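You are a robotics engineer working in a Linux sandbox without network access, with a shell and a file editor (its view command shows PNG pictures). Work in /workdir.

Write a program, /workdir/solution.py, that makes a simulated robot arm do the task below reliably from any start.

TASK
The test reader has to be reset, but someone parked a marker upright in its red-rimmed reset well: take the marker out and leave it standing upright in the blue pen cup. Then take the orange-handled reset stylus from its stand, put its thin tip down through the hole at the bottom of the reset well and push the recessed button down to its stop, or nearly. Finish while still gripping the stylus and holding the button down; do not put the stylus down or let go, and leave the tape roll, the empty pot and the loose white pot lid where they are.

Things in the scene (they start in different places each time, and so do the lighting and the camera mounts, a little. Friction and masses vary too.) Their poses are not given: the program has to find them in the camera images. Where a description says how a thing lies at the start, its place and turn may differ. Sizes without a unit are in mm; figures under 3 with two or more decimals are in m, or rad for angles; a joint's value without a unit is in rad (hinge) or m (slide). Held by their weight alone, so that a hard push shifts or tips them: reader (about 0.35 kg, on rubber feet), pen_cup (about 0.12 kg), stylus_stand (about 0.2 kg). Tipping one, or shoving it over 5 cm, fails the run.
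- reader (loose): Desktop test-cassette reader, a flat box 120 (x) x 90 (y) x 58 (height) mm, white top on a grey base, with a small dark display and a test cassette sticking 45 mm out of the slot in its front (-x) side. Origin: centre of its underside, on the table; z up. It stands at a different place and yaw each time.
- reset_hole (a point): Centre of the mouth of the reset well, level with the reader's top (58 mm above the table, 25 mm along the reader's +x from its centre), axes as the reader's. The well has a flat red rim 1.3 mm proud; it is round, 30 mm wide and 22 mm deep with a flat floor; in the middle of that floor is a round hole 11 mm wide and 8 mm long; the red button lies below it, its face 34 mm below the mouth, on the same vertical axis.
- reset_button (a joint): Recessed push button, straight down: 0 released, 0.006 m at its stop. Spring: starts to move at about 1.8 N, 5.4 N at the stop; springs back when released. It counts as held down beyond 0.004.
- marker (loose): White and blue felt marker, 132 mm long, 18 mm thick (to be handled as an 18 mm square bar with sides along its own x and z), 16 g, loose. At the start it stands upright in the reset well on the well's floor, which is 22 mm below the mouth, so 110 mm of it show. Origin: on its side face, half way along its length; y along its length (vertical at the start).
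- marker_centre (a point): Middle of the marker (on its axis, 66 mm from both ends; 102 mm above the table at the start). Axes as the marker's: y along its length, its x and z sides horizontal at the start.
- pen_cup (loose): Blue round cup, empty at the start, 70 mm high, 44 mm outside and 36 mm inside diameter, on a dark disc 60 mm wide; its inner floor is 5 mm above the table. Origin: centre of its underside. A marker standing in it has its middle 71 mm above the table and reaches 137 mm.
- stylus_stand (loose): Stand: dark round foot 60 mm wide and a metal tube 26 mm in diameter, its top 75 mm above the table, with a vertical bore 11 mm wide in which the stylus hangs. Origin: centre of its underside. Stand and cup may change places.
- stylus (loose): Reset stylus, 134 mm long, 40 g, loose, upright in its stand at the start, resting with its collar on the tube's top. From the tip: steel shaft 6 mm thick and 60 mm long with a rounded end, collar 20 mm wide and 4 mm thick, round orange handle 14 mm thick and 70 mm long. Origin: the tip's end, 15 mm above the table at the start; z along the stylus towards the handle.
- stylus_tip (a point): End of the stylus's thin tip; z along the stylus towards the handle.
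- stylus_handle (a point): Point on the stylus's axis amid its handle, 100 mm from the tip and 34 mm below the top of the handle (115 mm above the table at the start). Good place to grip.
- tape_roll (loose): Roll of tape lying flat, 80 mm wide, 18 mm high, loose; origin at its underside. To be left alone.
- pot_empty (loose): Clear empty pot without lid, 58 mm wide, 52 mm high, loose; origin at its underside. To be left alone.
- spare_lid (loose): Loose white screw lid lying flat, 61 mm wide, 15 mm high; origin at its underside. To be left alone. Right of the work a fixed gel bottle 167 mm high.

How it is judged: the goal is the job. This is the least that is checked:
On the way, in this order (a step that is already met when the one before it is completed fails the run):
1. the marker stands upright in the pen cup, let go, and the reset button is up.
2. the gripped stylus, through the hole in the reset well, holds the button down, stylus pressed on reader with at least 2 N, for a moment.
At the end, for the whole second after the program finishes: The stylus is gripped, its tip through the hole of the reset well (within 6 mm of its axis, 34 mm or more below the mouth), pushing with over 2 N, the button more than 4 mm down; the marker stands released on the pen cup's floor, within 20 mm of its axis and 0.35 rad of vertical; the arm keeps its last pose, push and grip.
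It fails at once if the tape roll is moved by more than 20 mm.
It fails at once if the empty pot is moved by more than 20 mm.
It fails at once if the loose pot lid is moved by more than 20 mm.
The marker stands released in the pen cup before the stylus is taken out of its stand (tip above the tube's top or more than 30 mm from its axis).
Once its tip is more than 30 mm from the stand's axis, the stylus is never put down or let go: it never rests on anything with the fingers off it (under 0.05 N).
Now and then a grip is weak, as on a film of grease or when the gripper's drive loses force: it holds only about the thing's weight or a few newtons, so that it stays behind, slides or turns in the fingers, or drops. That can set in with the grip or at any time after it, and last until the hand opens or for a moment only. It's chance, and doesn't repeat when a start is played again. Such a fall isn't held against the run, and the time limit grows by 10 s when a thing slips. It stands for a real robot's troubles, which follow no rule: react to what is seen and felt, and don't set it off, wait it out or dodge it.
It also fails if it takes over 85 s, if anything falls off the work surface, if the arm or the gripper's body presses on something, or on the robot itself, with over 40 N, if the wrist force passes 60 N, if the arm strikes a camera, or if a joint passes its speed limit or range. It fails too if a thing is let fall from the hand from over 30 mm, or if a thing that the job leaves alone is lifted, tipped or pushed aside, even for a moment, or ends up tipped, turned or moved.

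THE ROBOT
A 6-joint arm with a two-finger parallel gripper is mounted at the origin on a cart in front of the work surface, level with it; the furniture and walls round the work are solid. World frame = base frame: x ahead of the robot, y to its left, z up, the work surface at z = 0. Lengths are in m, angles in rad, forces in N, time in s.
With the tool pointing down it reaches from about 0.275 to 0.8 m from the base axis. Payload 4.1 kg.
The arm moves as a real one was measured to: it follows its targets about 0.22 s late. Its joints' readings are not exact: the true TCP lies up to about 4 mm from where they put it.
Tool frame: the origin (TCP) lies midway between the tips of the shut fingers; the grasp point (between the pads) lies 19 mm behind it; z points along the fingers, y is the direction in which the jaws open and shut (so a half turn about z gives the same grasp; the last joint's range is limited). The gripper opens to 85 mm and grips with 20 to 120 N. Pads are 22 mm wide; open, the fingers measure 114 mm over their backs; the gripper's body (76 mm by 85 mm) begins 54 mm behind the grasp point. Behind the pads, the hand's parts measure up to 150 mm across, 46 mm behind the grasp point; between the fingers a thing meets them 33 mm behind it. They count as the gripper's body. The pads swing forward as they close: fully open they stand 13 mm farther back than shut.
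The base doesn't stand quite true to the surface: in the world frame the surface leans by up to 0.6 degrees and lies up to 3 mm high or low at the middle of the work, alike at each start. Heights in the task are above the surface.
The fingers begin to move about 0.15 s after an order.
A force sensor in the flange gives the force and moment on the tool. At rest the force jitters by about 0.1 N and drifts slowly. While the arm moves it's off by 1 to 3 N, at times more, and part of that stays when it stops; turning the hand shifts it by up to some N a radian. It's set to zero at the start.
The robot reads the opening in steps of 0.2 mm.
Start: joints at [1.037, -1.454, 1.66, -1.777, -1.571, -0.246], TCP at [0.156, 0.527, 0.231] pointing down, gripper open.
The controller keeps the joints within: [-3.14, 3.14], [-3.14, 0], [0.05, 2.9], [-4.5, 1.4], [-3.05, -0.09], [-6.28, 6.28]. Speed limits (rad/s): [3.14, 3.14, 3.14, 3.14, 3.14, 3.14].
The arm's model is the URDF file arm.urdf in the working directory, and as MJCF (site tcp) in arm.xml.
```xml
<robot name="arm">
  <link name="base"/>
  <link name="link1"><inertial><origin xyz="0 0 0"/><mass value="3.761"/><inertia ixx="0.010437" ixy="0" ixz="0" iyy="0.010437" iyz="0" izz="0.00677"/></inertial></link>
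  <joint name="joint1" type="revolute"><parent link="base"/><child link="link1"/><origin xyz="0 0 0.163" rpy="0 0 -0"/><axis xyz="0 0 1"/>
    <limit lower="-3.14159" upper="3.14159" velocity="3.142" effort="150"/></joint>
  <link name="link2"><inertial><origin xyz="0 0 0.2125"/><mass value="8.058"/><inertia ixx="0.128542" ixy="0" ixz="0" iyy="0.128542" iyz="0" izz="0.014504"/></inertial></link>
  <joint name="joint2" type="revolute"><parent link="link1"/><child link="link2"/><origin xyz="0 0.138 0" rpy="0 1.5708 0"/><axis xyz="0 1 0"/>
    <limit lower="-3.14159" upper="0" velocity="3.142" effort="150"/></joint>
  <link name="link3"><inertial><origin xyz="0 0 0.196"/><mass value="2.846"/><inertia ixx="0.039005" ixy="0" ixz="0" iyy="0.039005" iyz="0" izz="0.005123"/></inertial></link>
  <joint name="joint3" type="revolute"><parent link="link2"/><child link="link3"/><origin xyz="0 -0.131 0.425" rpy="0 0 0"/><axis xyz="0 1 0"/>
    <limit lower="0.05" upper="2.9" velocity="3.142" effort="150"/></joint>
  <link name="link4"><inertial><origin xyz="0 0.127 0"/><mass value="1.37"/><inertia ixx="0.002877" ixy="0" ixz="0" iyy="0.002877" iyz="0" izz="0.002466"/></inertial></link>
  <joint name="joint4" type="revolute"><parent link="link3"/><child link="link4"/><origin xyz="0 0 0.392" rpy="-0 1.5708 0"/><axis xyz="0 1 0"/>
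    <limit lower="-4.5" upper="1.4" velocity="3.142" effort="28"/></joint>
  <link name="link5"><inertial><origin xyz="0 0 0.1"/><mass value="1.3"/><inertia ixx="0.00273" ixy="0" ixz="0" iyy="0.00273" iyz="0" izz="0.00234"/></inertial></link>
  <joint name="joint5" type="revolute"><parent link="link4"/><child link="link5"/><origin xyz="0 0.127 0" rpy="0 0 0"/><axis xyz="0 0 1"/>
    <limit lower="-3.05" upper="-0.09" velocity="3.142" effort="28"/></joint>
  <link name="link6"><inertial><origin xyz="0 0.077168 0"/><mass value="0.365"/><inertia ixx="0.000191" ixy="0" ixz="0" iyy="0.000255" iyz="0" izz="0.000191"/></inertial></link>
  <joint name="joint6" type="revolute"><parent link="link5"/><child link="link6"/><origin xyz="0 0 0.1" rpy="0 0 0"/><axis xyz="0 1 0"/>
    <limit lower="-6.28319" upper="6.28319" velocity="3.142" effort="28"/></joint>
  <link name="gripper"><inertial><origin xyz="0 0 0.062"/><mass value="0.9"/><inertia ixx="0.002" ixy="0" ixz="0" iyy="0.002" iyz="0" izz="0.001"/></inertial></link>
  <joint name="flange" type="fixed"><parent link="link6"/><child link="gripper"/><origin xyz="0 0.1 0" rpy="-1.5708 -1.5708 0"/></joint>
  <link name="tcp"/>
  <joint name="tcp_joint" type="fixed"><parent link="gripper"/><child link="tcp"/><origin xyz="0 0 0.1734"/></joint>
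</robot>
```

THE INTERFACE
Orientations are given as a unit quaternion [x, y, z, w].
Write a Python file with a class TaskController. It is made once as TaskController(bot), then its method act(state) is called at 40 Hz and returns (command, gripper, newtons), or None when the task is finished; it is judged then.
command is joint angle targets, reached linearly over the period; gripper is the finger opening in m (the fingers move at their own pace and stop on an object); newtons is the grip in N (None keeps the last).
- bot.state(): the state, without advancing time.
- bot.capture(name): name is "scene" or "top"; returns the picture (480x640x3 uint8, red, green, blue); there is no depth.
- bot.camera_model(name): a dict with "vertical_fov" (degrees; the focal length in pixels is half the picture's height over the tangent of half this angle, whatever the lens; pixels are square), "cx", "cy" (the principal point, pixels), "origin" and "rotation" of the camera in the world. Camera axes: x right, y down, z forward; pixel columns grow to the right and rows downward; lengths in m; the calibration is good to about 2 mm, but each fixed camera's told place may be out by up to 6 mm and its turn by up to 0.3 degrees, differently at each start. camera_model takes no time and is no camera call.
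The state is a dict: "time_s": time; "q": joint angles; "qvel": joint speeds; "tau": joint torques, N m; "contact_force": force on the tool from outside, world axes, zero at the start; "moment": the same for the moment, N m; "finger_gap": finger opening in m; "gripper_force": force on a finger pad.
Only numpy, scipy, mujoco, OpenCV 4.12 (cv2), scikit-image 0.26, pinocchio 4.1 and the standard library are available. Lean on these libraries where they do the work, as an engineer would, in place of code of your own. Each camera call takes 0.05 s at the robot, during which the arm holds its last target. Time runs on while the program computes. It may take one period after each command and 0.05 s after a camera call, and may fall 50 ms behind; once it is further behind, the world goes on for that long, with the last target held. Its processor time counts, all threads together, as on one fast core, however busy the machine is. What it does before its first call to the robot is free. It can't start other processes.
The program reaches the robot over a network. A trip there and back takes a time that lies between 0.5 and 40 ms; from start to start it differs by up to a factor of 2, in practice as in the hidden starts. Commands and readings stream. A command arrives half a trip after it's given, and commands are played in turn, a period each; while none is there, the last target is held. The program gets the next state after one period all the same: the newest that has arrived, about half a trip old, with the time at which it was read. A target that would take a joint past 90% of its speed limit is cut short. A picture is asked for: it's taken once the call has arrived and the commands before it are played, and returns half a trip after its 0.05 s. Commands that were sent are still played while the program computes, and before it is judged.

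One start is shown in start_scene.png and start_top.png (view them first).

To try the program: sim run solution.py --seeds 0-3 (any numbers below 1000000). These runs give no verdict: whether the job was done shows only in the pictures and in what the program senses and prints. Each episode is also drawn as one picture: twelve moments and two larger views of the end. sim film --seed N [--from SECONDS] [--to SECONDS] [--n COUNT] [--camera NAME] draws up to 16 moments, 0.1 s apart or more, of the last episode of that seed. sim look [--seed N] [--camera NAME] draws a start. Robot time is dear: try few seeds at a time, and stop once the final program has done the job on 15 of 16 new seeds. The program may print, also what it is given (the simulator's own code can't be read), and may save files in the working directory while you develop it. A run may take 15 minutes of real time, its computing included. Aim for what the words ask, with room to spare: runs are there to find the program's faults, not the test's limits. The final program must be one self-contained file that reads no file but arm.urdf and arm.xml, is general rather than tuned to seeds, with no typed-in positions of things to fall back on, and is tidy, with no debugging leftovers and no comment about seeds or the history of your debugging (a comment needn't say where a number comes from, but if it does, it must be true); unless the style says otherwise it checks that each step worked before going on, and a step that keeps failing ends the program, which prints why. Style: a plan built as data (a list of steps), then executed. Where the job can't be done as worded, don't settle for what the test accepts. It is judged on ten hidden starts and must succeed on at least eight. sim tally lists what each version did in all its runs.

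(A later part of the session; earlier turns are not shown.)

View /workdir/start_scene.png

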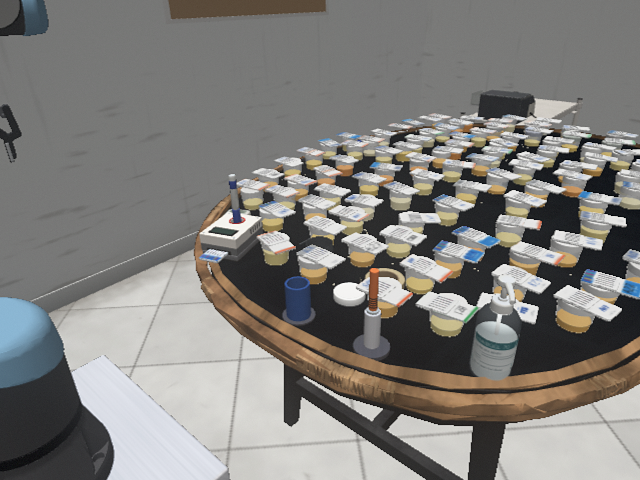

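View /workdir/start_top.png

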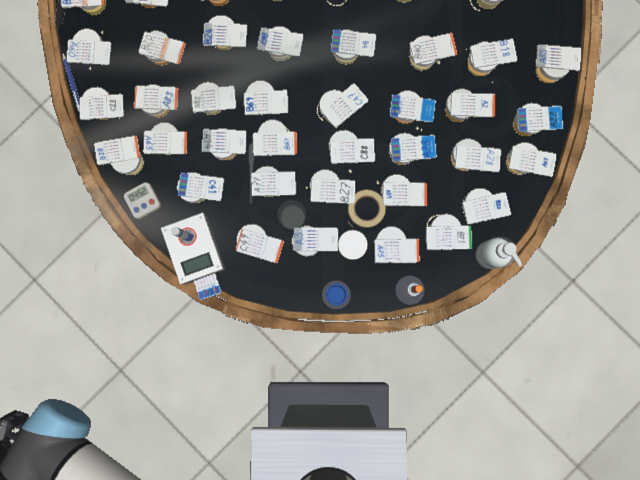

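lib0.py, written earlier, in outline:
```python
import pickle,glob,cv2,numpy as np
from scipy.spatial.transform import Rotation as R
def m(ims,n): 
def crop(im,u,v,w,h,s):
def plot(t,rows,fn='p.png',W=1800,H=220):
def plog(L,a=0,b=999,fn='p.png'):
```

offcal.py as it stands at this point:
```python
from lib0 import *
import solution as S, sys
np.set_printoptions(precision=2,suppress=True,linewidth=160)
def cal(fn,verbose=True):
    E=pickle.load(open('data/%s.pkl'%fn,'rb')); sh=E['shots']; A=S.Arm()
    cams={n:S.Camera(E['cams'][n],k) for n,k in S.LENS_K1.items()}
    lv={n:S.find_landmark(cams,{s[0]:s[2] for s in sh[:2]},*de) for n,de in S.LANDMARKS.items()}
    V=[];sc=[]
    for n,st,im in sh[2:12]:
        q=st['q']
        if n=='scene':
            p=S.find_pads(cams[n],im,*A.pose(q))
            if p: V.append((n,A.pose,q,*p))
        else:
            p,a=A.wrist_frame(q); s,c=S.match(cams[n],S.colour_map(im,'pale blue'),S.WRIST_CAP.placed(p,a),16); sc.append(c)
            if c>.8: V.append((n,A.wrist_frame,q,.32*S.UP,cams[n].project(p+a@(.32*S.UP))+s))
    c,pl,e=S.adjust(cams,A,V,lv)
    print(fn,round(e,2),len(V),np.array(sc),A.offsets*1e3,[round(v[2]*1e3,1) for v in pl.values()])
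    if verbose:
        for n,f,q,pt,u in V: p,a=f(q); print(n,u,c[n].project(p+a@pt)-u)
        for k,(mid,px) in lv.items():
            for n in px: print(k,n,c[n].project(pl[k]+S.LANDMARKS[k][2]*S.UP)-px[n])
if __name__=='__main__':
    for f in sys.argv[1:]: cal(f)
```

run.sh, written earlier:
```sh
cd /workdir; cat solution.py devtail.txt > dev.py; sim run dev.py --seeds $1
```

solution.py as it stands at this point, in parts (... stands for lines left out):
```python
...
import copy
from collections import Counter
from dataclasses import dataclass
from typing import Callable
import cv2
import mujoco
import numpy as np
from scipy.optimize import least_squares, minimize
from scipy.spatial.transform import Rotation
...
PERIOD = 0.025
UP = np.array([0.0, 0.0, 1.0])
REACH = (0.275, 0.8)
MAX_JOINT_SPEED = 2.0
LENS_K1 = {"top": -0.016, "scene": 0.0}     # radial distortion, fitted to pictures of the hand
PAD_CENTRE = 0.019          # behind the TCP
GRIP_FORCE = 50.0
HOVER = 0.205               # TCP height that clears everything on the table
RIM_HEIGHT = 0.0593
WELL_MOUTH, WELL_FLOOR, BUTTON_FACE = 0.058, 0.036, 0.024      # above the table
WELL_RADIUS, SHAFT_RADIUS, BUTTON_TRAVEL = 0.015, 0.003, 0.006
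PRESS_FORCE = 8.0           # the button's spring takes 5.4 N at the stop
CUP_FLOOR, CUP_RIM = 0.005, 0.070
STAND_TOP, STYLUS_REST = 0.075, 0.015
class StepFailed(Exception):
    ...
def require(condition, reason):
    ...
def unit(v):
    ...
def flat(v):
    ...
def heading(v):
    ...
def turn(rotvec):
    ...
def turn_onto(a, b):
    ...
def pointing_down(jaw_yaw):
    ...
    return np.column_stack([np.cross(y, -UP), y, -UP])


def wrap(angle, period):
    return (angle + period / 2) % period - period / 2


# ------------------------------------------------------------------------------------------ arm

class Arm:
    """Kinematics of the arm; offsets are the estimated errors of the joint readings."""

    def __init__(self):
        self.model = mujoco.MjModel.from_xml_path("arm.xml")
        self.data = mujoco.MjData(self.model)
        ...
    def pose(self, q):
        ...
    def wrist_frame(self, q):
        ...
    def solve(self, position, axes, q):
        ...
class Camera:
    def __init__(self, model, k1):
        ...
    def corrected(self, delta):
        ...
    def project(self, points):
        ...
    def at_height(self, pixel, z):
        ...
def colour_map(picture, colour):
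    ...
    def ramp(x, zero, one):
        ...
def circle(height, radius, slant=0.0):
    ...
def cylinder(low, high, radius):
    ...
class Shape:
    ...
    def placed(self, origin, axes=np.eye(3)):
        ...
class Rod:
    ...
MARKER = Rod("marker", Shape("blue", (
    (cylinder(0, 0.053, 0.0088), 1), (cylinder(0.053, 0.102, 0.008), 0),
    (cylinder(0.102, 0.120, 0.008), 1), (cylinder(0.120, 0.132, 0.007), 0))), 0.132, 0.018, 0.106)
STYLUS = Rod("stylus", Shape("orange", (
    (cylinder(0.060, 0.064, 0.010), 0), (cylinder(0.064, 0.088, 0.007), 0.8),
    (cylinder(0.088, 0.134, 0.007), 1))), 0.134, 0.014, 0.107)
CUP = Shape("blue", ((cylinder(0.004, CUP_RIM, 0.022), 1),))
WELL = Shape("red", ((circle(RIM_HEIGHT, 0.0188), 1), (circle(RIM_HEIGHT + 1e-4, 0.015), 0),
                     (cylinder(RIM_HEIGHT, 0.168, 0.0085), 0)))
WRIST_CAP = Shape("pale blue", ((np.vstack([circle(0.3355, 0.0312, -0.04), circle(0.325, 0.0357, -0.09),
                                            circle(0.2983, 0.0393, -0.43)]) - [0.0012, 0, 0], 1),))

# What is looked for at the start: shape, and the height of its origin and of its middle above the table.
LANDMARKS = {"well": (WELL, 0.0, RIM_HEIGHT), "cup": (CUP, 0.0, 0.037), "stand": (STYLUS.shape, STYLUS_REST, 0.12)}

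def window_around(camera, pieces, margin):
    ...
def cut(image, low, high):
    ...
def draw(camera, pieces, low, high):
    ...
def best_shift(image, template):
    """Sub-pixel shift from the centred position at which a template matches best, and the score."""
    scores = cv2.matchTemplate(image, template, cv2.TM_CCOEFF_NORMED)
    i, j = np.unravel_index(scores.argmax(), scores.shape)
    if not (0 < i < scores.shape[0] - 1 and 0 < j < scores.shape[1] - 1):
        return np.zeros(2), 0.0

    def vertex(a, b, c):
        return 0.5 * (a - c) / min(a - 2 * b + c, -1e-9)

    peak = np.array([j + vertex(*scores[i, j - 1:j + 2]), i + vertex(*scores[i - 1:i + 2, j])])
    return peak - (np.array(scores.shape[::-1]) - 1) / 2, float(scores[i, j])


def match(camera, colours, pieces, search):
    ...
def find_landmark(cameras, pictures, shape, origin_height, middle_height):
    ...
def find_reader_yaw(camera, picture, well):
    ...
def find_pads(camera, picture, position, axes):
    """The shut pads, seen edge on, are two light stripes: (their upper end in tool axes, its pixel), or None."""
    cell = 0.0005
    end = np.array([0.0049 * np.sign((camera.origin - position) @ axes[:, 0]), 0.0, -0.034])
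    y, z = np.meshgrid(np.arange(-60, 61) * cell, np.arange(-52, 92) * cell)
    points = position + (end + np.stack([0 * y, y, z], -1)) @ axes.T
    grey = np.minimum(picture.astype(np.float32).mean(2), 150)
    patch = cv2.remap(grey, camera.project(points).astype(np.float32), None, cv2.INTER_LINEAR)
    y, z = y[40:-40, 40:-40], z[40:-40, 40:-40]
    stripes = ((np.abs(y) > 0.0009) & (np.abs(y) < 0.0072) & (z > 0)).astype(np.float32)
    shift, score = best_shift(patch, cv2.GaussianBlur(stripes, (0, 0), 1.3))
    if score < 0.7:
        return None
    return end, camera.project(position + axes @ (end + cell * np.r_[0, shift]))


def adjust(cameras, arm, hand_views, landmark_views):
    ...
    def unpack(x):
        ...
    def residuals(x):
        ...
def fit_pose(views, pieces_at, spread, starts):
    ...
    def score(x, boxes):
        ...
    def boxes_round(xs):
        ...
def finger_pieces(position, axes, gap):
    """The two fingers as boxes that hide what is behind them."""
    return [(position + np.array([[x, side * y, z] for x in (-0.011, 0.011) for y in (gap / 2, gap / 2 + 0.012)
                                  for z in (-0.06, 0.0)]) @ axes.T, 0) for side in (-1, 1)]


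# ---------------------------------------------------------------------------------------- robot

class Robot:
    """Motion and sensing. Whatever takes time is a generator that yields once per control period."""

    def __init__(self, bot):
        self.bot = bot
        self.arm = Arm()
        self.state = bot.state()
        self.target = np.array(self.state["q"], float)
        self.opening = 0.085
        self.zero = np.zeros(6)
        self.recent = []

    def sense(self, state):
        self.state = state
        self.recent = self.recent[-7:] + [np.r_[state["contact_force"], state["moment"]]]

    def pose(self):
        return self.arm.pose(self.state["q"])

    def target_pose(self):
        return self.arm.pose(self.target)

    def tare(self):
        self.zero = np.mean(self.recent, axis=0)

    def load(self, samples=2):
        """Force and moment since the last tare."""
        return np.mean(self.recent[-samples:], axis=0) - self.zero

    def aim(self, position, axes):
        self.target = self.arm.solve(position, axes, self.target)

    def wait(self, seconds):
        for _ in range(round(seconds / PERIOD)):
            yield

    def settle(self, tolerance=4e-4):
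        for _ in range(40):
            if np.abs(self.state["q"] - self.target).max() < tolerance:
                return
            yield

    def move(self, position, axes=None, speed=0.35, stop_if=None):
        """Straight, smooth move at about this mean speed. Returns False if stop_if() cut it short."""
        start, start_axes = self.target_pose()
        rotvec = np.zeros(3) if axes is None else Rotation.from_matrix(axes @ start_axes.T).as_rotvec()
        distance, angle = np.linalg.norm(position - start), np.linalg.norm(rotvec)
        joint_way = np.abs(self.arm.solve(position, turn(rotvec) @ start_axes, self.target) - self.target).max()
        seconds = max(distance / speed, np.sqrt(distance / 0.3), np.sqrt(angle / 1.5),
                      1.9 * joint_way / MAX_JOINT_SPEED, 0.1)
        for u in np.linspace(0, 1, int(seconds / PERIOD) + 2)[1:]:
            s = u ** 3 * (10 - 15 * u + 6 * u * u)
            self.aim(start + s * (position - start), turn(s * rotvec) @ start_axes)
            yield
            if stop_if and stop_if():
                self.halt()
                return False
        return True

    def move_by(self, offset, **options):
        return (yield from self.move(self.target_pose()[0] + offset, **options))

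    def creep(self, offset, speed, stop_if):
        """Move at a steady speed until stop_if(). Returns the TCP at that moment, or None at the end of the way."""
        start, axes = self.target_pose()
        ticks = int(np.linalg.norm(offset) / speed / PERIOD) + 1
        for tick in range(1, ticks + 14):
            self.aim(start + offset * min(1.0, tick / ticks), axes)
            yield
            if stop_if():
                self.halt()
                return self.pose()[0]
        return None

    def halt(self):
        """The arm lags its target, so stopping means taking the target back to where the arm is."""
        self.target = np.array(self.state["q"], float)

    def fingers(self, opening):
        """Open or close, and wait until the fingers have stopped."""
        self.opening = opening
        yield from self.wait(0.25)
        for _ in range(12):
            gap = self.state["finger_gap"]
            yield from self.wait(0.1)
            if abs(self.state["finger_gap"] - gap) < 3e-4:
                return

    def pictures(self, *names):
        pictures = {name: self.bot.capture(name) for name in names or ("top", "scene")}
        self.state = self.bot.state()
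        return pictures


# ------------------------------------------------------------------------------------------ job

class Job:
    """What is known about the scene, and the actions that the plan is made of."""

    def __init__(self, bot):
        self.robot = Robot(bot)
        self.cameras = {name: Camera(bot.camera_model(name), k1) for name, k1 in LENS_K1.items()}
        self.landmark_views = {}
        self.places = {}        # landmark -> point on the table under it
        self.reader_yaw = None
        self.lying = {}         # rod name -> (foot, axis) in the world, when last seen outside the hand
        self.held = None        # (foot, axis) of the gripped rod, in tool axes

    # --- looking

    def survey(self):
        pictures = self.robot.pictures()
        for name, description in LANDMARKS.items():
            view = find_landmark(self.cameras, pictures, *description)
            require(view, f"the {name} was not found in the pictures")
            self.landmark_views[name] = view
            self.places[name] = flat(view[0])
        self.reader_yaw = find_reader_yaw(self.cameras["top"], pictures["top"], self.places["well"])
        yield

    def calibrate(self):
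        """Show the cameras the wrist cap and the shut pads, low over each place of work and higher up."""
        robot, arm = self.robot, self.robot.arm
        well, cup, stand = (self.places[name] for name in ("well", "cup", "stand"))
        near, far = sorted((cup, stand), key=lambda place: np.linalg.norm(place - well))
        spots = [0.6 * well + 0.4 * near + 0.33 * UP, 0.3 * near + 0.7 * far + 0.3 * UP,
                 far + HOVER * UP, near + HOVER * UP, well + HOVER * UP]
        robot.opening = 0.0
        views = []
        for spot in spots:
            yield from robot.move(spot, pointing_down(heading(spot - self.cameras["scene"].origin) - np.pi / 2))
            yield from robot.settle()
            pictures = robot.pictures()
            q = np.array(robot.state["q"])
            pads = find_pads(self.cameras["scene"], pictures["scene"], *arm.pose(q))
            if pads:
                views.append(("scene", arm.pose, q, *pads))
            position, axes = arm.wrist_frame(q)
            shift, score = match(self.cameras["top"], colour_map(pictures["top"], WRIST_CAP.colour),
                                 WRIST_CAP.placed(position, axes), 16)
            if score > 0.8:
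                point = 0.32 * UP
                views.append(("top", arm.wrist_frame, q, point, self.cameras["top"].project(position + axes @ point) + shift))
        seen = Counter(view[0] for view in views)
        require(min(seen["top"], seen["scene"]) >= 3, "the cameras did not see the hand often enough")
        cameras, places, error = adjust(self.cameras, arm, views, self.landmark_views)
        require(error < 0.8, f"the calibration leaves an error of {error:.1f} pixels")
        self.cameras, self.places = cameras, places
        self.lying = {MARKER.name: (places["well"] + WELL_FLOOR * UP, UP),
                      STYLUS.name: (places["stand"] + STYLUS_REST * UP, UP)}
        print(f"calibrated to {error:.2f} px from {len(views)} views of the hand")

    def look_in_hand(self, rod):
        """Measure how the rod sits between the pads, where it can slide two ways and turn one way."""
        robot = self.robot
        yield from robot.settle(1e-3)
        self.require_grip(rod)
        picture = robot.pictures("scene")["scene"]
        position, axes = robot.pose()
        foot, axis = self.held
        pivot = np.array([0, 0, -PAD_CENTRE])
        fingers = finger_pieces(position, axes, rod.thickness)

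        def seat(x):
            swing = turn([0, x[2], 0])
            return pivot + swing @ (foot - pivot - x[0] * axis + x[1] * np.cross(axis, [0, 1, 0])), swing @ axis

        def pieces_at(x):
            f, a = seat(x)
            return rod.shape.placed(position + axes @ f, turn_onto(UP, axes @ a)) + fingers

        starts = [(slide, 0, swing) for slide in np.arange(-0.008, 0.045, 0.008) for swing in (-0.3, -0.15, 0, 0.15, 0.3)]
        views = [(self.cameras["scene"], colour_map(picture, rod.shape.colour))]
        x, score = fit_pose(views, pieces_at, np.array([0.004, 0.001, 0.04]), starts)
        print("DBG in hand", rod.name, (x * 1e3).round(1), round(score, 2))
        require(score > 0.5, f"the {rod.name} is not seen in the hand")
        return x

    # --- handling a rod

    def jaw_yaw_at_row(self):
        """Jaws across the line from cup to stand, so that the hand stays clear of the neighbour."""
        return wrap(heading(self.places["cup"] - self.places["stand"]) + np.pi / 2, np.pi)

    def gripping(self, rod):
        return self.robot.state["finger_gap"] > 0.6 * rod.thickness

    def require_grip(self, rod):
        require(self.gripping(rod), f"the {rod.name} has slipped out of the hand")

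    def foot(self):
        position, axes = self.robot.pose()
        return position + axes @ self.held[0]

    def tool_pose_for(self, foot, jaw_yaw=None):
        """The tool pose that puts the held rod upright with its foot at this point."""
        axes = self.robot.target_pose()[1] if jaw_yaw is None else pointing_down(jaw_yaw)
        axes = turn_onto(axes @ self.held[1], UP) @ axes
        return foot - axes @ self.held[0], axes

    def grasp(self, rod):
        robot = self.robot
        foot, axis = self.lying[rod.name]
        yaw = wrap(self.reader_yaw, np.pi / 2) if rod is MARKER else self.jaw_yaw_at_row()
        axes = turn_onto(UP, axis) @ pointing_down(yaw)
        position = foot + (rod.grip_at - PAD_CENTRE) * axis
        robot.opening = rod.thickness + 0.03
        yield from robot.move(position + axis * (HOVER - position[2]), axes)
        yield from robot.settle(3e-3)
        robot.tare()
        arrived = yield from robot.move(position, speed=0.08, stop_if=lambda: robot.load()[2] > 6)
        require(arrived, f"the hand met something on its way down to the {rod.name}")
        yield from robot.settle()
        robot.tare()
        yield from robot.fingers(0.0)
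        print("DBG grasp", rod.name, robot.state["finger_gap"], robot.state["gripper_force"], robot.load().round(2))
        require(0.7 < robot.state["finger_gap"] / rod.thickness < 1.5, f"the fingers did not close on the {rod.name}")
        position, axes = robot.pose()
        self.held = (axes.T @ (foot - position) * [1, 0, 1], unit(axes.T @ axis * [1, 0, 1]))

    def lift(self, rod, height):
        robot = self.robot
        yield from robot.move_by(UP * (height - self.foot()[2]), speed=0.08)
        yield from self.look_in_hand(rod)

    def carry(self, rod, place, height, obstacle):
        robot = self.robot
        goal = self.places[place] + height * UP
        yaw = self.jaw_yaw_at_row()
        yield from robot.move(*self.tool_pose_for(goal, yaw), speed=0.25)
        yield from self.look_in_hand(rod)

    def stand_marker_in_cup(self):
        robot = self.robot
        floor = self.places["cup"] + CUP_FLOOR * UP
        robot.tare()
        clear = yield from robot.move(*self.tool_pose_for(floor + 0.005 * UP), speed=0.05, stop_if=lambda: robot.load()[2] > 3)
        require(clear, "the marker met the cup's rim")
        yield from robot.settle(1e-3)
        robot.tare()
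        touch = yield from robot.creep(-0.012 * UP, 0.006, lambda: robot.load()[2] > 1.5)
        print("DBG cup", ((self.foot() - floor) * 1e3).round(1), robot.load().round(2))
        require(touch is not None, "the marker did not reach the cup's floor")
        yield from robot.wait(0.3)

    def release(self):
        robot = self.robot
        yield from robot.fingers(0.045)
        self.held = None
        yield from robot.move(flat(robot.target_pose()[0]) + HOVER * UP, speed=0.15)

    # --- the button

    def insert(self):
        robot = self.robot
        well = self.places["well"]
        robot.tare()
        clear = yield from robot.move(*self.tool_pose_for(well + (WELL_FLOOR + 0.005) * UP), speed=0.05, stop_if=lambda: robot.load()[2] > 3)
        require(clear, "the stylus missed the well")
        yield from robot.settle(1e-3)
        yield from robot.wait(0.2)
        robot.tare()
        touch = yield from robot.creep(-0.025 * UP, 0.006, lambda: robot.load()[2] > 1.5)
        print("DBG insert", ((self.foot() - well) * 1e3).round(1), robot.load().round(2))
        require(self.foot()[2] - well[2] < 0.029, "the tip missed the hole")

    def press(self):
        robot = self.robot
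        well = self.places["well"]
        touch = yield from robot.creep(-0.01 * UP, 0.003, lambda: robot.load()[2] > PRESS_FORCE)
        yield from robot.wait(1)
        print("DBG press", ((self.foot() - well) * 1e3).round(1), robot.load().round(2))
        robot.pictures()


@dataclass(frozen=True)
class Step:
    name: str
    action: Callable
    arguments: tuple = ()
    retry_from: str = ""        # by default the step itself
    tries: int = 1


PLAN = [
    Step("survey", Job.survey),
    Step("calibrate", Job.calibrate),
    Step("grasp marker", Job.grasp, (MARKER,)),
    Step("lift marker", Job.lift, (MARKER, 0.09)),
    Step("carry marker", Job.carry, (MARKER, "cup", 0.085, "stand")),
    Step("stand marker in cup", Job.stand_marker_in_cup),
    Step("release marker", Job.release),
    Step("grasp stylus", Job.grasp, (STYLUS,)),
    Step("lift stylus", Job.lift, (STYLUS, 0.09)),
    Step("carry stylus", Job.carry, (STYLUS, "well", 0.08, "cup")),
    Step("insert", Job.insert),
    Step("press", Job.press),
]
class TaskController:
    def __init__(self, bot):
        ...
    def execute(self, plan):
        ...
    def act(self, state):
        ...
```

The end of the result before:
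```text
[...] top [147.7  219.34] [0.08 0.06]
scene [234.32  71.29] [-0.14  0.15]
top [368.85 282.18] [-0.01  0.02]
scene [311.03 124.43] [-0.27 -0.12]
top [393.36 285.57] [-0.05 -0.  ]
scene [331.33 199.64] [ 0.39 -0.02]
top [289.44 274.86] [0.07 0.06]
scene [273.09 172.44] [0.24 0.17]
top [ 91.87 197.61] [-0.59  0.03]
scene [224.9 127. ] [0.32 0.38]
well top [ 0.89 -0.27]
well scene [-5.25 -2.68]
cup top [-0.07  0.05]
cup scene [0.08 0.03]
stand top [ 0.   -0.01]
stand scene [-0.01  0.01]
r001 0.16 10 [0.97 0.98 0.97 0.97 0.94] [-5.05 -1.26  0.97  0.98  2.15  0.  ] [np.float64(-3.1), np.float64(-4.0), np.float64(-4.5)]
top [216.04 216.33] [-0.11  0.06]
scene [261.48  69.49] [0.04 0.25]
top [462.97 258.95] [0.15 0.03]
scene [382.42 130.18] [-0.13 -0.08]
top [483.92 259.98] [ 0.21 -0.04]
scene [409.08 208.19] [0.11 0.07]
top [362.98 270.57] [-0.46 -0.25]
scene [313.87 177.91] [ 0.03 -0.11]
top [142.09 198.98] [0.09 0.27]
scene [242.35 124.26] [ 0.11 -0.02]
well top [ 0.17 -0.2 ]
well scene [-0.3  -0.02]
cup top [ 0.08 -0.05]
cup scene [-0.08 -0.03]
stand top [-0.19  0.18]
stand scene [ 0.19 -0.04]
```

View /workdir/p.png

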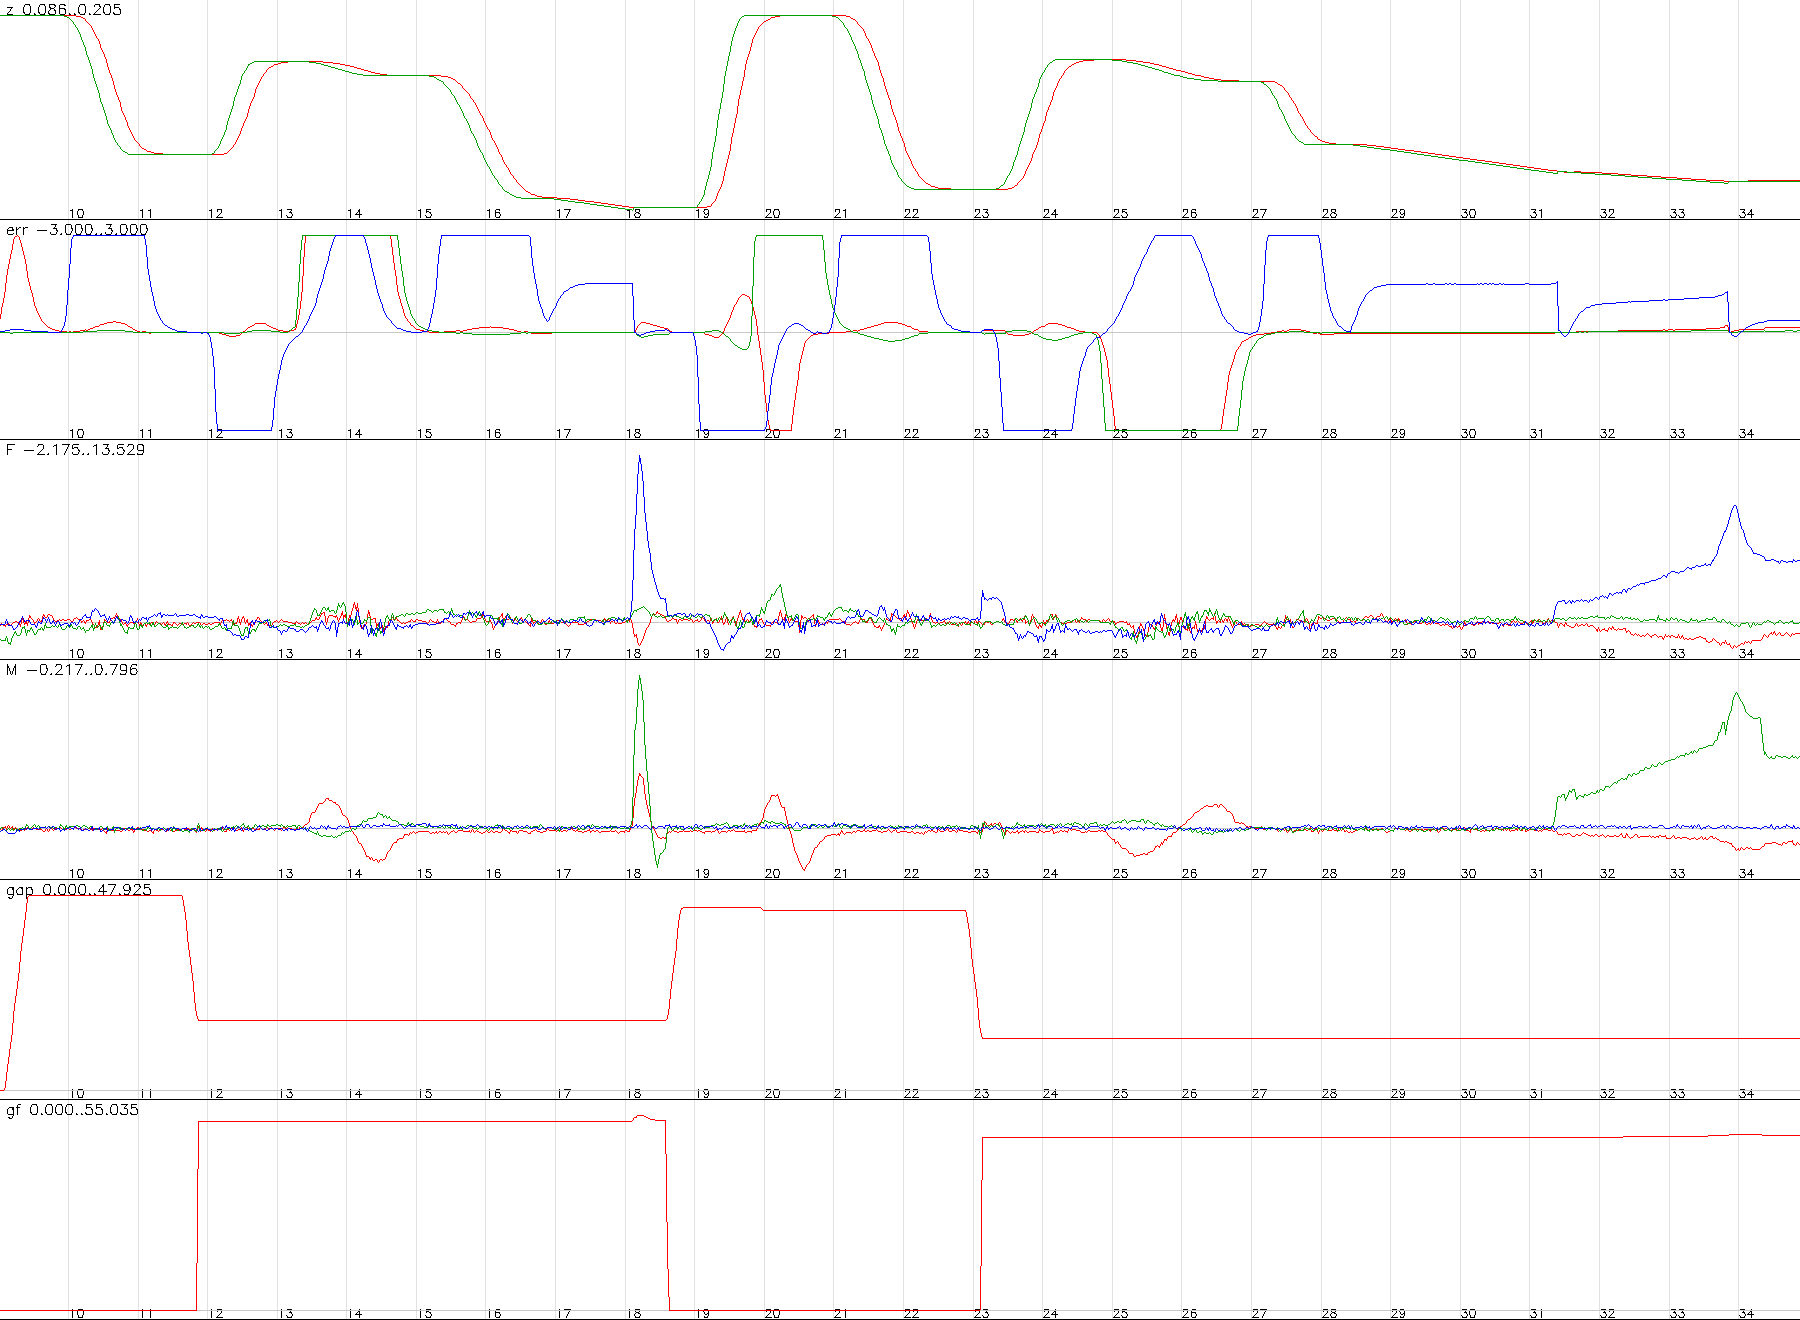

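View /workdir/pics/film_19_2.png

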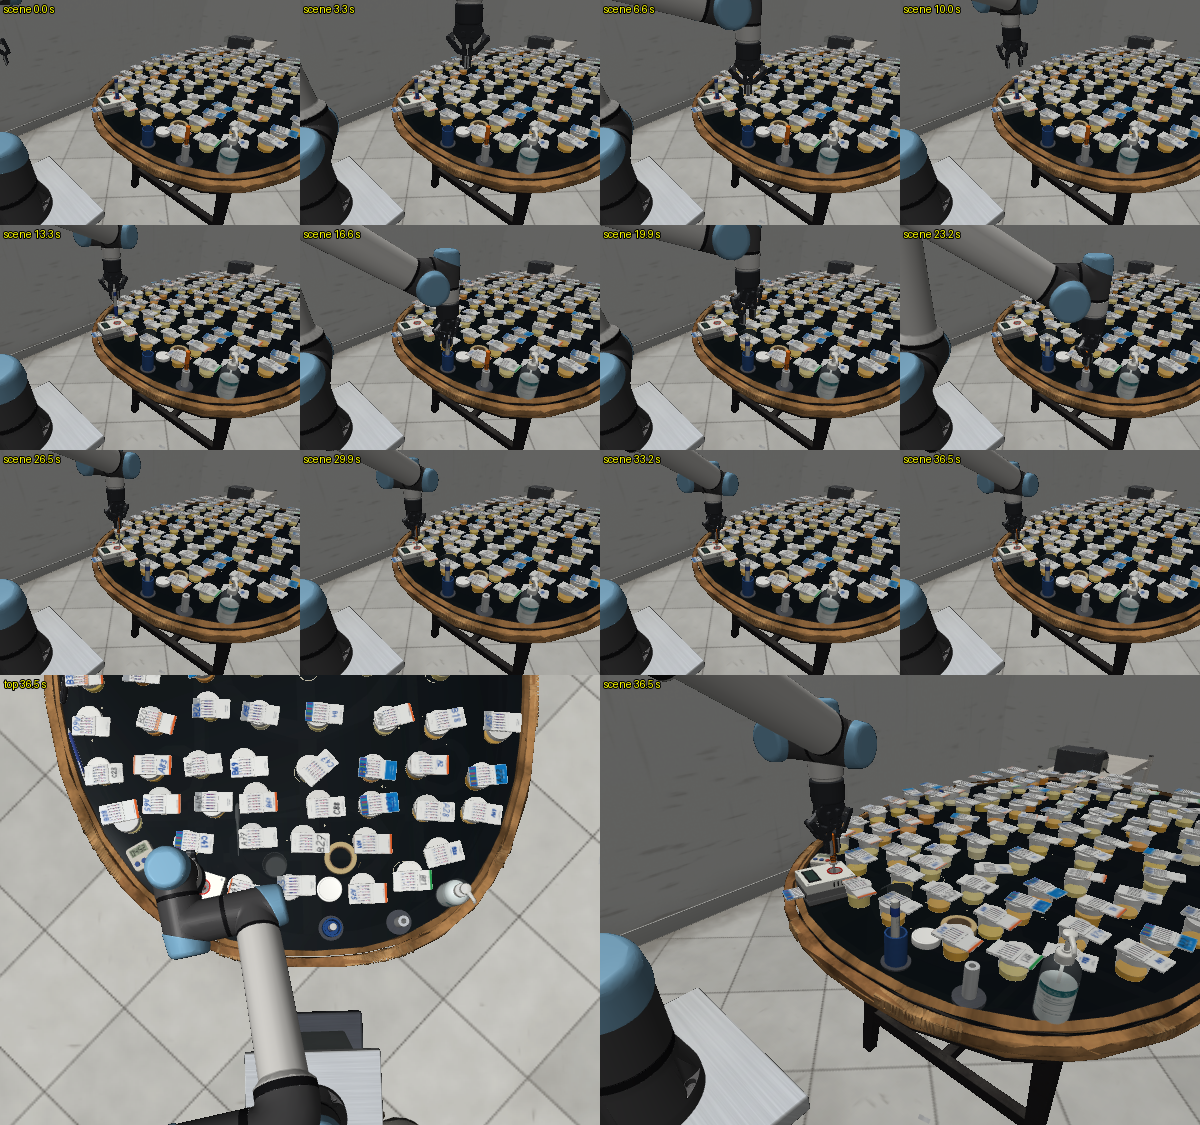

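```bash
cd /workdir; python3 - <<'E'
from lib0 import *
import solution as S
a=[]
for d in (D[1],D[2],D[6],D[10]):
    cams={n:S.Camera(d[n+'_m'],k) for n,k in S.LENS_K1.items()}
    v=S.find_landmark(cams,{n:d[n] for n in cams},*S.LANDMARKS['well']); c=cams['scene']
    P=S.WELL.placed(S.flat(v[0])); lo,hi=S.window_around(c,P,12); mp=S.colour_map(d['scene'],'red'); print(S.match(c,mp,P,20))
    a+=[cv2.resize(x,(480,340),interpolation=0) for x in (S.cut(d['scene'],lo,hi),np.dstack([S.cut(mp,lo,hi)*255]*3).astype(np.uint8),np.dstack([S.draw(c,P,lo,hi)*255]*3).astype(np.uint8))]
cv2.imwrite('z.png',m(a,3))
E=pickle.load(open('data/r000.pkl','rb')); print(S.find_landmark({n:S.Camera(E['cams'][n],k) for n,k in S.LENS_K1.items()},{s[0]:s[2] for s in E['shots'][:2]},*S.LANDMARKS['well']))
E
```

View /workdir/z.png

```text
(array([4.27128756, 0.5522261 ]), 0.7117855548858643)
(array([-3.3435472 ,  1.42096531]), 0.7393780946731567)
(array([-1.32530233, -2.9103652 ]), 0.8651037216186523)
(array([ 0.54256973, -1.69896588]), 0.752744197845459)
(array([0.54321304, 0.29797938, 0.0593    ]), {'top': array([167.99574905, 226.21503094]), 'scene': array([243.94918016, 221.68473248])})
```

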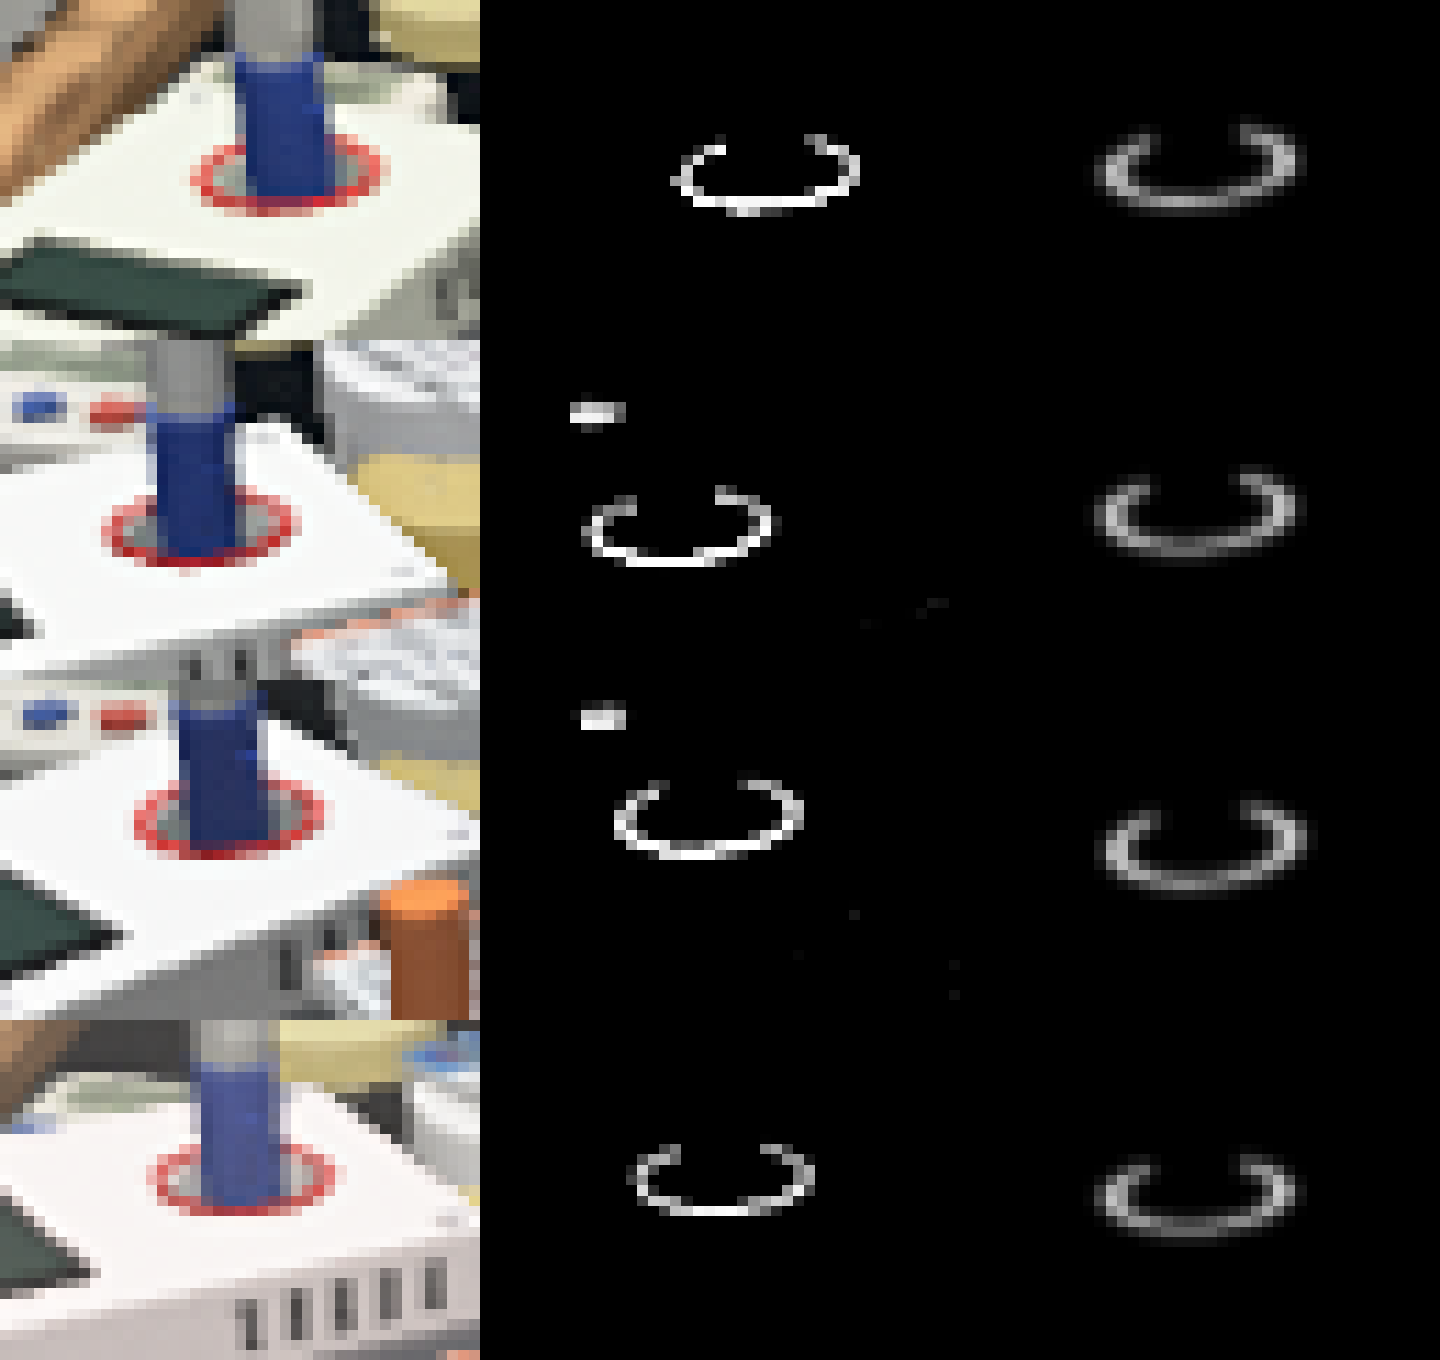

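```bash
cd /workdir; cat > ed.py <<'E'
def rep(a,b,fn='/workdir/solution.py'):
    s=open(fn).read(); assert s.count(a)==1,(s.count(a),a); open(fn,'w').write(s.replace(a,b))
def between(a,b,new,fn='/workdir/solution.py'):
    s=open(fn).read(); i=s.index(a); j=s.index(b,i) if b else len(s); open(fn,'w').write(s[:i]+new+s[j:])
E
python3 - <<'E'
from ed import *
rep('''    scores = cv2.matchTemplate(image, template, cv2.TM_CCOEFF_NORMED)
''','''    pattern, ones = template - template.mean(), np.ones_like(template)
    sums, squares = (cv2.matchTemplate(x, ones, cv2.TM_CCORR) for x in (image, image * image))
    variance = squares - sums ** 2 / ones.size + 1.0        # with a floor, so that faint noise scores low
    scores = cv2.matchTemplate(image, pattern, cv2.TM_CCORR) / np.sqrt(variance * (pattern ** 2).sum())
''')
rep("grey = np.minimum(picture.astype(np.float32).mean(2), 150)","grey = np.minimum(picture.astype(np.float32).mean(2) / 150, 1)")
rep('''(circle(RIM_HEIGHT, 0.0188), 1), (circle(RIM_HEIGHT + 1e-4, 0.015), 0),
''','''(cylinder(WELL_MOUTH, RIM_HEIGHT, 0.0185), 1), (circle(RIM_HEIGHT, 0.015), 0),
''')
rep('''        return ramp((r - b) / (r + 10), 0.3, 0.6) * ramp(hue, 0.1, 0.2) * ramp(hue, 0.72, 0.58) \\
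            * ramp((r - g) / (r + 10), 0.2, 0.32)
''','''        yellowest = 0.52 + 0.2 * ramp(r, 170, 205)      # brightly lit orange looks yellower
        return ramp((r - b) / (r + 10), 0.3, 0.58) * ramp(hue, 0.1, 0.2) * ramp(yellowest - hue, -0.04, 0.04)
''')
rep('''    def move(self, position, axes=None, speed=0.35, stop_if=None):
        """Straight, smooth move at about this mean speed. Returns False if stop_if() cut it short."""''','''    def move(self, position, axes=None, speed=0.35, bow=0.0, stop_if=None):
        """Smooth move at about this mean speed, bowed midway by a vector. Returns False if stop_if() cut it short."""''')
rep("self.aim(start + s * (position - start), turn","self.aim(start + s * (position - start) + 4 * s * (1 - s) * bow, turn")
rep('''        yaw = self.jaw_yaw_at_row()
        yield from robot.move(*self.tool_pose_for(goal, yaw), speed=0.25)
''','''        bow = bow_round(self.foot(), goal, self.places[obstacle])
        yield from robot.move(*self.tool_pose_for(goal, self.jaw_yaw_at_row()), speed=0.25, bow=bow)
''')
rep('''# ------------------------------------------------------------------------------------------ arm
''','''def bow_round(start, goal, obstacle, clearance=0.045):
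    """The least bow, sideways or else upwards, that keeps a carried rod clear of an upright obstacle."""
    s = np.linspace(0, 1, 60)[:, None]
    side = unit(np.cross(UP, goal - start + 1e-9))
    for size in sorted(np.linspace(-0.12, 0.12, 25), key=abs):
        path = start + s * (goal - start) + 4 * s * (1 - s) * size * side
        if np.linalg.norm((path - obstacle)[:, :2], axis=1).min() > clearance:
            return size * side
    return 0.15 * UP


# ------------------------------------------------------------------------------------------ arm
''')
rep("floor + 0.005 * UP), speed","floor + 0.003 * UP), speed")
rep("robot.creep(-0.012 * UP, 0.006,","robot.creep(-0.008 * UP, 0.003,")
rep('(MARKER, "cup", 0.085','(MARKER, "cup", 0.095')
E
python3 offcal.py r000 r001 | grep -v '^top\|^scene'; sh run.sh 3-10 | grep -v 'DBG [0-9.]* \|drawn'
```

```text
r000 0.1 10 [0.98 0.97 0.97 0.96 0.98] [-3.19 -1.17  1.59  2.33  2.25  0.  ] [np.float64(-2.2), np.float64(-3.2), np.float64(-4.7)]
well top [ 0.11 -0.14]
well scene [-0.2  -0.01]
cup top [ 0.03 -0.01]
cup scene [-0.03 -0.02]
stand top [ 0.04 -0.01]
stand scene [-0.03 -0.03]
r001 0.16 10 [0.97 0.98 0.97 0.97 0.94] [-5.03 -1.21  1.01  0.99  2.1   0.  ] [np.float64(-2.5), np.float64(-4.1), np.float64(-4.4)]
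well top [ 0.16 -0.2 ]
well scene [-0.3  -0.01]
cup top [ 0.08 -0.05]
cup scene [-0.08 -0.03]
stand top [-0.19  0.18]
stand scene [ 0.19 -0.04]
seed 3: ran (38.05 s, 0.2 s of it while the program computed)
  peaks (forces smoothed over 0.04 s; joint_speed as a share of its limit): {'wrist_N': 9.28, 'joint_speed': 0.5}
  printed:
    calibrated to 0.14 px from 10 views of the hand
    DBG grasp marker 0.01704 52.380573749542236 [ 0.07 -0.08 -0.03 -0.   -0.01 -0.  ]
    DBG in hand marker [ 0.  -0.4 27.6] 0.95
    DBG in hand marker [-1.4 -0.1  7.3] 0.87
    DBG cup [ 0.  -0.  -1.1] [-0.12  0.52  2.26  0.08  0.12  0.  ]
    DBG grasp stylus 0.01278 48.593151569366455 [-0.2   0.06  0.81 -0.    0.06  0.  ]
    DBG in hand stylus [-0.9  0.1 12.2] 0.95
    DBG in hand stylus [-1.  -0.4 12.9] 0.91
    DBG insert [ 0.  -0.  22.5] [-0.22 -0.37  1.7  -0.05  0.09  0.  ]
    DBG press [ 0.6  0.2 16.7] [-1.12 -0.67  5.25 -0.1   0.38 -0.  ]
    done: the marker is in the cup and the button is held down
    LOG data/r005.pkl
    DBG places {'well': [541.9, 262.0, -2.7], 'cup': [464.1, -252.9, -4.6], 'stand': [436.3, 75.4, -4.6]} [-3.  -1.1  0.8  2.3  4.4  0. ] 0.07
seed 4: ran (36.48 s, 0.2 s of it while the program computed)
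  peaks (forces smoothed over 0.04 s; joint_speed as a share of its limit): {'wrist_N': 9.55, 'joint_speed': 0.41}
  printed:
    calibrated to 0.15 px from 10 views of the hand
    DBG grasp marker 0.01704 52.298362255096436 [0.09 0.15 0.03 0.01 0.   0.  ]
    DBG in hand marker [-0.  -0.1 37.2] 0.94
    DBG in hand marker [-1.7  0.1 11.1] 0.86
    DBG cup [ 0.  -0.  -1.3] [-0.51 -0.16  2.77  0.04  0.2   0.01]
    DBG grasp stylus 0.01278 48.61460030078888 [-0.36 -0.02  0.96  0.01  0.06 -0.  ]
    DBG in hand stylus [0.9 0.1 8.7] 0.71
    DBG in hand stylus [ 2.2  0.9 16.6] 0.85
    DBG insert [ 0.   0.  25.7] [-0.62  0.34  1.53 -0.01  0.16  0.  ]
    DBG press [ 0.5  0.2 20. ] [-1.83 -0.07  5.17 -0.11  0.62 -0.  ]
    done: the marker is in the cup and the button is held down
    LOG data/r004.pkl
    DBG places {'well': [560.3, 252.6, -4.0], 'cup': [435.1, 3.9, -4.2], 'stand': [434.4, -148.8, -3.9]} [-3.8 -2.7  2.5  2.7  2.6  0. ] 5.93
seed 5: ran (21.92 s, 0.19 s of it while the program computed)
  peaks (forces smoothed over 0.04 s; joint_speed as a share of its limit): {'wrist_N': 2.16, 'joint_speed': 0.41}
  printed:
    calibrated to 0.14 px from 10 views of the hand
    DBG grasp marker 0.01704 53.377971053123474 [-0.19 -0.06 -0.09 -0.    0.01 -0.  ]
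    DBG in hand marker [ 0.5  0.2 41.6] 0.96
    DBG in hand marker [-0.9 -0.   4.4] 0.88
    DBG cup [ 0.  -0.  -4.9] [-0.05 -0.2   0.95 -0.03  0.04  0.  ]
    20.5 s: 'stand marker in cup' failed: the marker did not reach the cup's floor
    giving up: 'stand marker in cup' failed 1 times
    LOG data/r002.pkl
    DBG places {'well': [558.0, 271.8, -3.0], 'cup': [434.2, -77.8, -4.2], 'stand': [451.4, -206.6, -4.8]} [-3.9 -2.   1.5  0.3  2.8  0. ] 6.11
seed 6: ran (35.82 s, 0.16 s of it while the program computed)
  peaks (forces smoothed over 0.04 s; joint_speed as a share of its limit): {'wrist_N': 9.43, 'joint_speed': 0.42}
  printed:
    calibrated to 0.12 px from 10 views of the hand
    DBG grasp marker 0.01704 53.56126427650452 [ 0.25 -0.11 -0.2  -0.   -0.    0.  ]
    DBG in hand marker [ 0.2  0.1 35.6] 0.96
    DBG in hand marker [-0.6  0.1 20.5] 0.9
    DBG cup [ 0.1 -0.  -0.4] [-1.02  0.33  3.68  0.09  0.29 -0.  ]
    DBG grasp stylus 0.01278 48.63568961620331 [-0.11 -0.01  1.11  0.01  0.07  0.  ]
    DBG in hand stylus [-0.2 -0.3 24.2] 0.94
    DBG in hand stylus [ 0.2 -0.8 22.8] 0.9
    DBG insert [ 0.   0.  23.2] [-0.49 -0.18  1.58 -0.02  0.18 -0.01]
    DBG press [ 0.6  0.2 17.6] [-1.68 -0.2   5.37 -0.12  0.58  0.  ]
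    done: the marker is in the cup and the button is held down
    LOG data/r003.pkl
    DBG places {'well': [550.1, 250.5, -2.2], 'cup': [442.8, -23.7, -3.5], 'stand': [442.2, 68.8, -3.4]} [-1.7 -2.   0.1  2.5  2.4  0. ] 6.18
seed 7: ran (27.38 s, 0.17 s of it while the program computed)
  peaks (forces smoothed over 0.04 s; joint_speed as a share of its limit): {'wrist_N': 5.68, 'joint_speed': 0.39}
  printed:
    calibrated to 0.16 px from 10 views of the hand
    DBG grasp marker 0.01704 52.25678622722626 [ 0.1  -0.11  0.81  0.    0.01 -0.  ]
    DBG in hand marker [ 0.2 -0.5 28.9] 0.94
    DBG in hand marker [-2.2 -0.5  3.1] 0.85
    DBG cup [ 0.  -0.  -0.1] [-0.51 -0.14  2.74  0.1   0.19  0.  ]
    DBG grasp stylus 0.01278 48.665801882743835 [-0.23 -0.08  1.25 -0.    0.02  0.  ]
    25.9 s: 'lift stylus' failed: the stylus has slipped out of the hand
    giving up: 'lift stylus' failed 1 times
    LOG data/r006.pkl
    DBG places {'well': [554.6, 274.7, -3.3], 'cup': [441.3, -200.5, -5.9], 'stand': [440.9, 63.3, -4.4]} [-3.1 -2.3  1.6  2.   1.4  0. ] 6.06
seed 8: ran (37.88 s, 0.15 s of it while the program computed)
  peaks (forces smoothed over 0.04 s; joint_speed as a share of its limit): {'wrist_N': 9.04, 'joint_speed': 0.53}
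  printed:
    calibrated to 0.12 px from 10 views of the hand
    DBG grasp marker 0.01704 52.59627342224121 [-0.05 -0.16  0.51 -0.   -0.01  0.  ]
    DBG in hand marker [-0.6 -0.7 -1.3] 0.95
    DBG in hand marker [-2.2 -0.5  0.5] 0.82
    DBG cup [ 0.  -0.  -1.5] [-0.93  0.39  2.81  0.1   0.16 -0.01]
    DBG grasp stylus 0.01278 48.667868971824646 [ 0.04 -0.01  1.31  0.01  0.04  0.  ]
    DBG in hand stylus [ 0.1 -0.4 15.2] 0.92
    DBG in hand stylus [-0.1 -0.6 11.3] 0.92
    DBG insert [ 0.  0. 24.] [-0.41 -0.37  1.58 -0.03  0.05 -0.  ]
    DBG press [ 0.6  0.2 18.1] [-1.02 -0.4   5.39 -0.13  0.36  0.  ]
    done: the marker is in the cup and the button is held down
    LOG data/r007.pkl
    DBG places {'well': [543.7, 290.2, -3.7], 'cup': [438.5, -203.8, -4.9], 'stand': [445.4, 84.3, -4.4]} [-4.4 -0.9  1.3  2.   2.5  0. ] 0.23
seed 9: ran (28.14 s, 0.22 s of it while the program computed)
  peaks (forces smoothed over 0.04 s; joint_speed as a share of its limit): {'wrist_N': 4.67, 'joint_speed': 0.53}
  printed:
    calibrated to 0.15 px from 10 views of the hand
    DBG grasp marker 0.01704 52.55140006542206 [ 0.04 -0.09  0.64 -0.03 -0.01 -0.  ]
    DBG in hand marker [ 0.4 -1.  13.9] 0.97
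    DBG in hand marker [-1.9 -1.1 10. ] 0.85
    DBG cup [ 0.  -0.  -1.3] [-0.35  0.48  2.36  0.11  0.15 -0.  ]
    DBG grasp stylus 0.01278 48.648778796195984 [-0.18  0.03  1.54  0.01  0.07 -0.01]
    26.7 s: 'lift stylus' failed: the stylus has slipped out of the hand
    giving up: 'lift stylus' failed 1 times
    LOG data/r009.pkl
    DBG places {'well': [548.1, 279.6, -3.1], 'cup': [460.4, -242.3, -4.8], 'stand': [440.2, -63.1, -4.2]} [-4.  -1.7  1.2  1.   2.   0. ] 0.23
seed 10: ran (36.41 s, 0.16 s of it while the program computed)
  peaks (forces smoothed over 0.04 s; joint_speed as a share of its limit): {'wrist_N': 9.18, 'joint_speed': 0.38}
  printed:
    calibrated to 0.10 px from 10 views of the hand
    DBG grasp marker 0.01704 52.16047167778015 [-0.05  0.05  0.72  0.01  0.02  0.  ]
    DBG in hand marker [-0.2 -0.4 15.3] 0.94
    DBG in hand marker [-1.1 -0.9  3.8] 0.89
    DBG cup [ 0.  -0.   0.1] [-0.27  0.08  2.3   0.05  0.2   0.  ]
    DBG grasp stylus 0.01278 48.64441394805908 [-0.02  0.07  1.78  0.01  0.05  0.  ]
    DBG in hand stylus [-0.6 -1.  30.6] 0.94
    DBG in hand stylus [-0.9 -0.8 13.4] 0.93
    DBG insert [ 0.   0.  23.5] [-0.65  0.25  1.64 -0.02  0.13 -0.  ]
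    DBG press [ 0.6  0.2 17.8] [-1.14 -0.55  5.32 -0.12  0.35 -0.02]
    done: the marker is in the cup and the button is held down
    LOG data/r008.pkl
    DBG places {'well': [562.8, 280.9, -3.7], 'cup': [439.9, -77.8, -5.7], 'stand': [455.0, 57.0, -4.9]} [-5.5 -1.4  1.7  3.   2.9  0. ] 5.99
8 run
```

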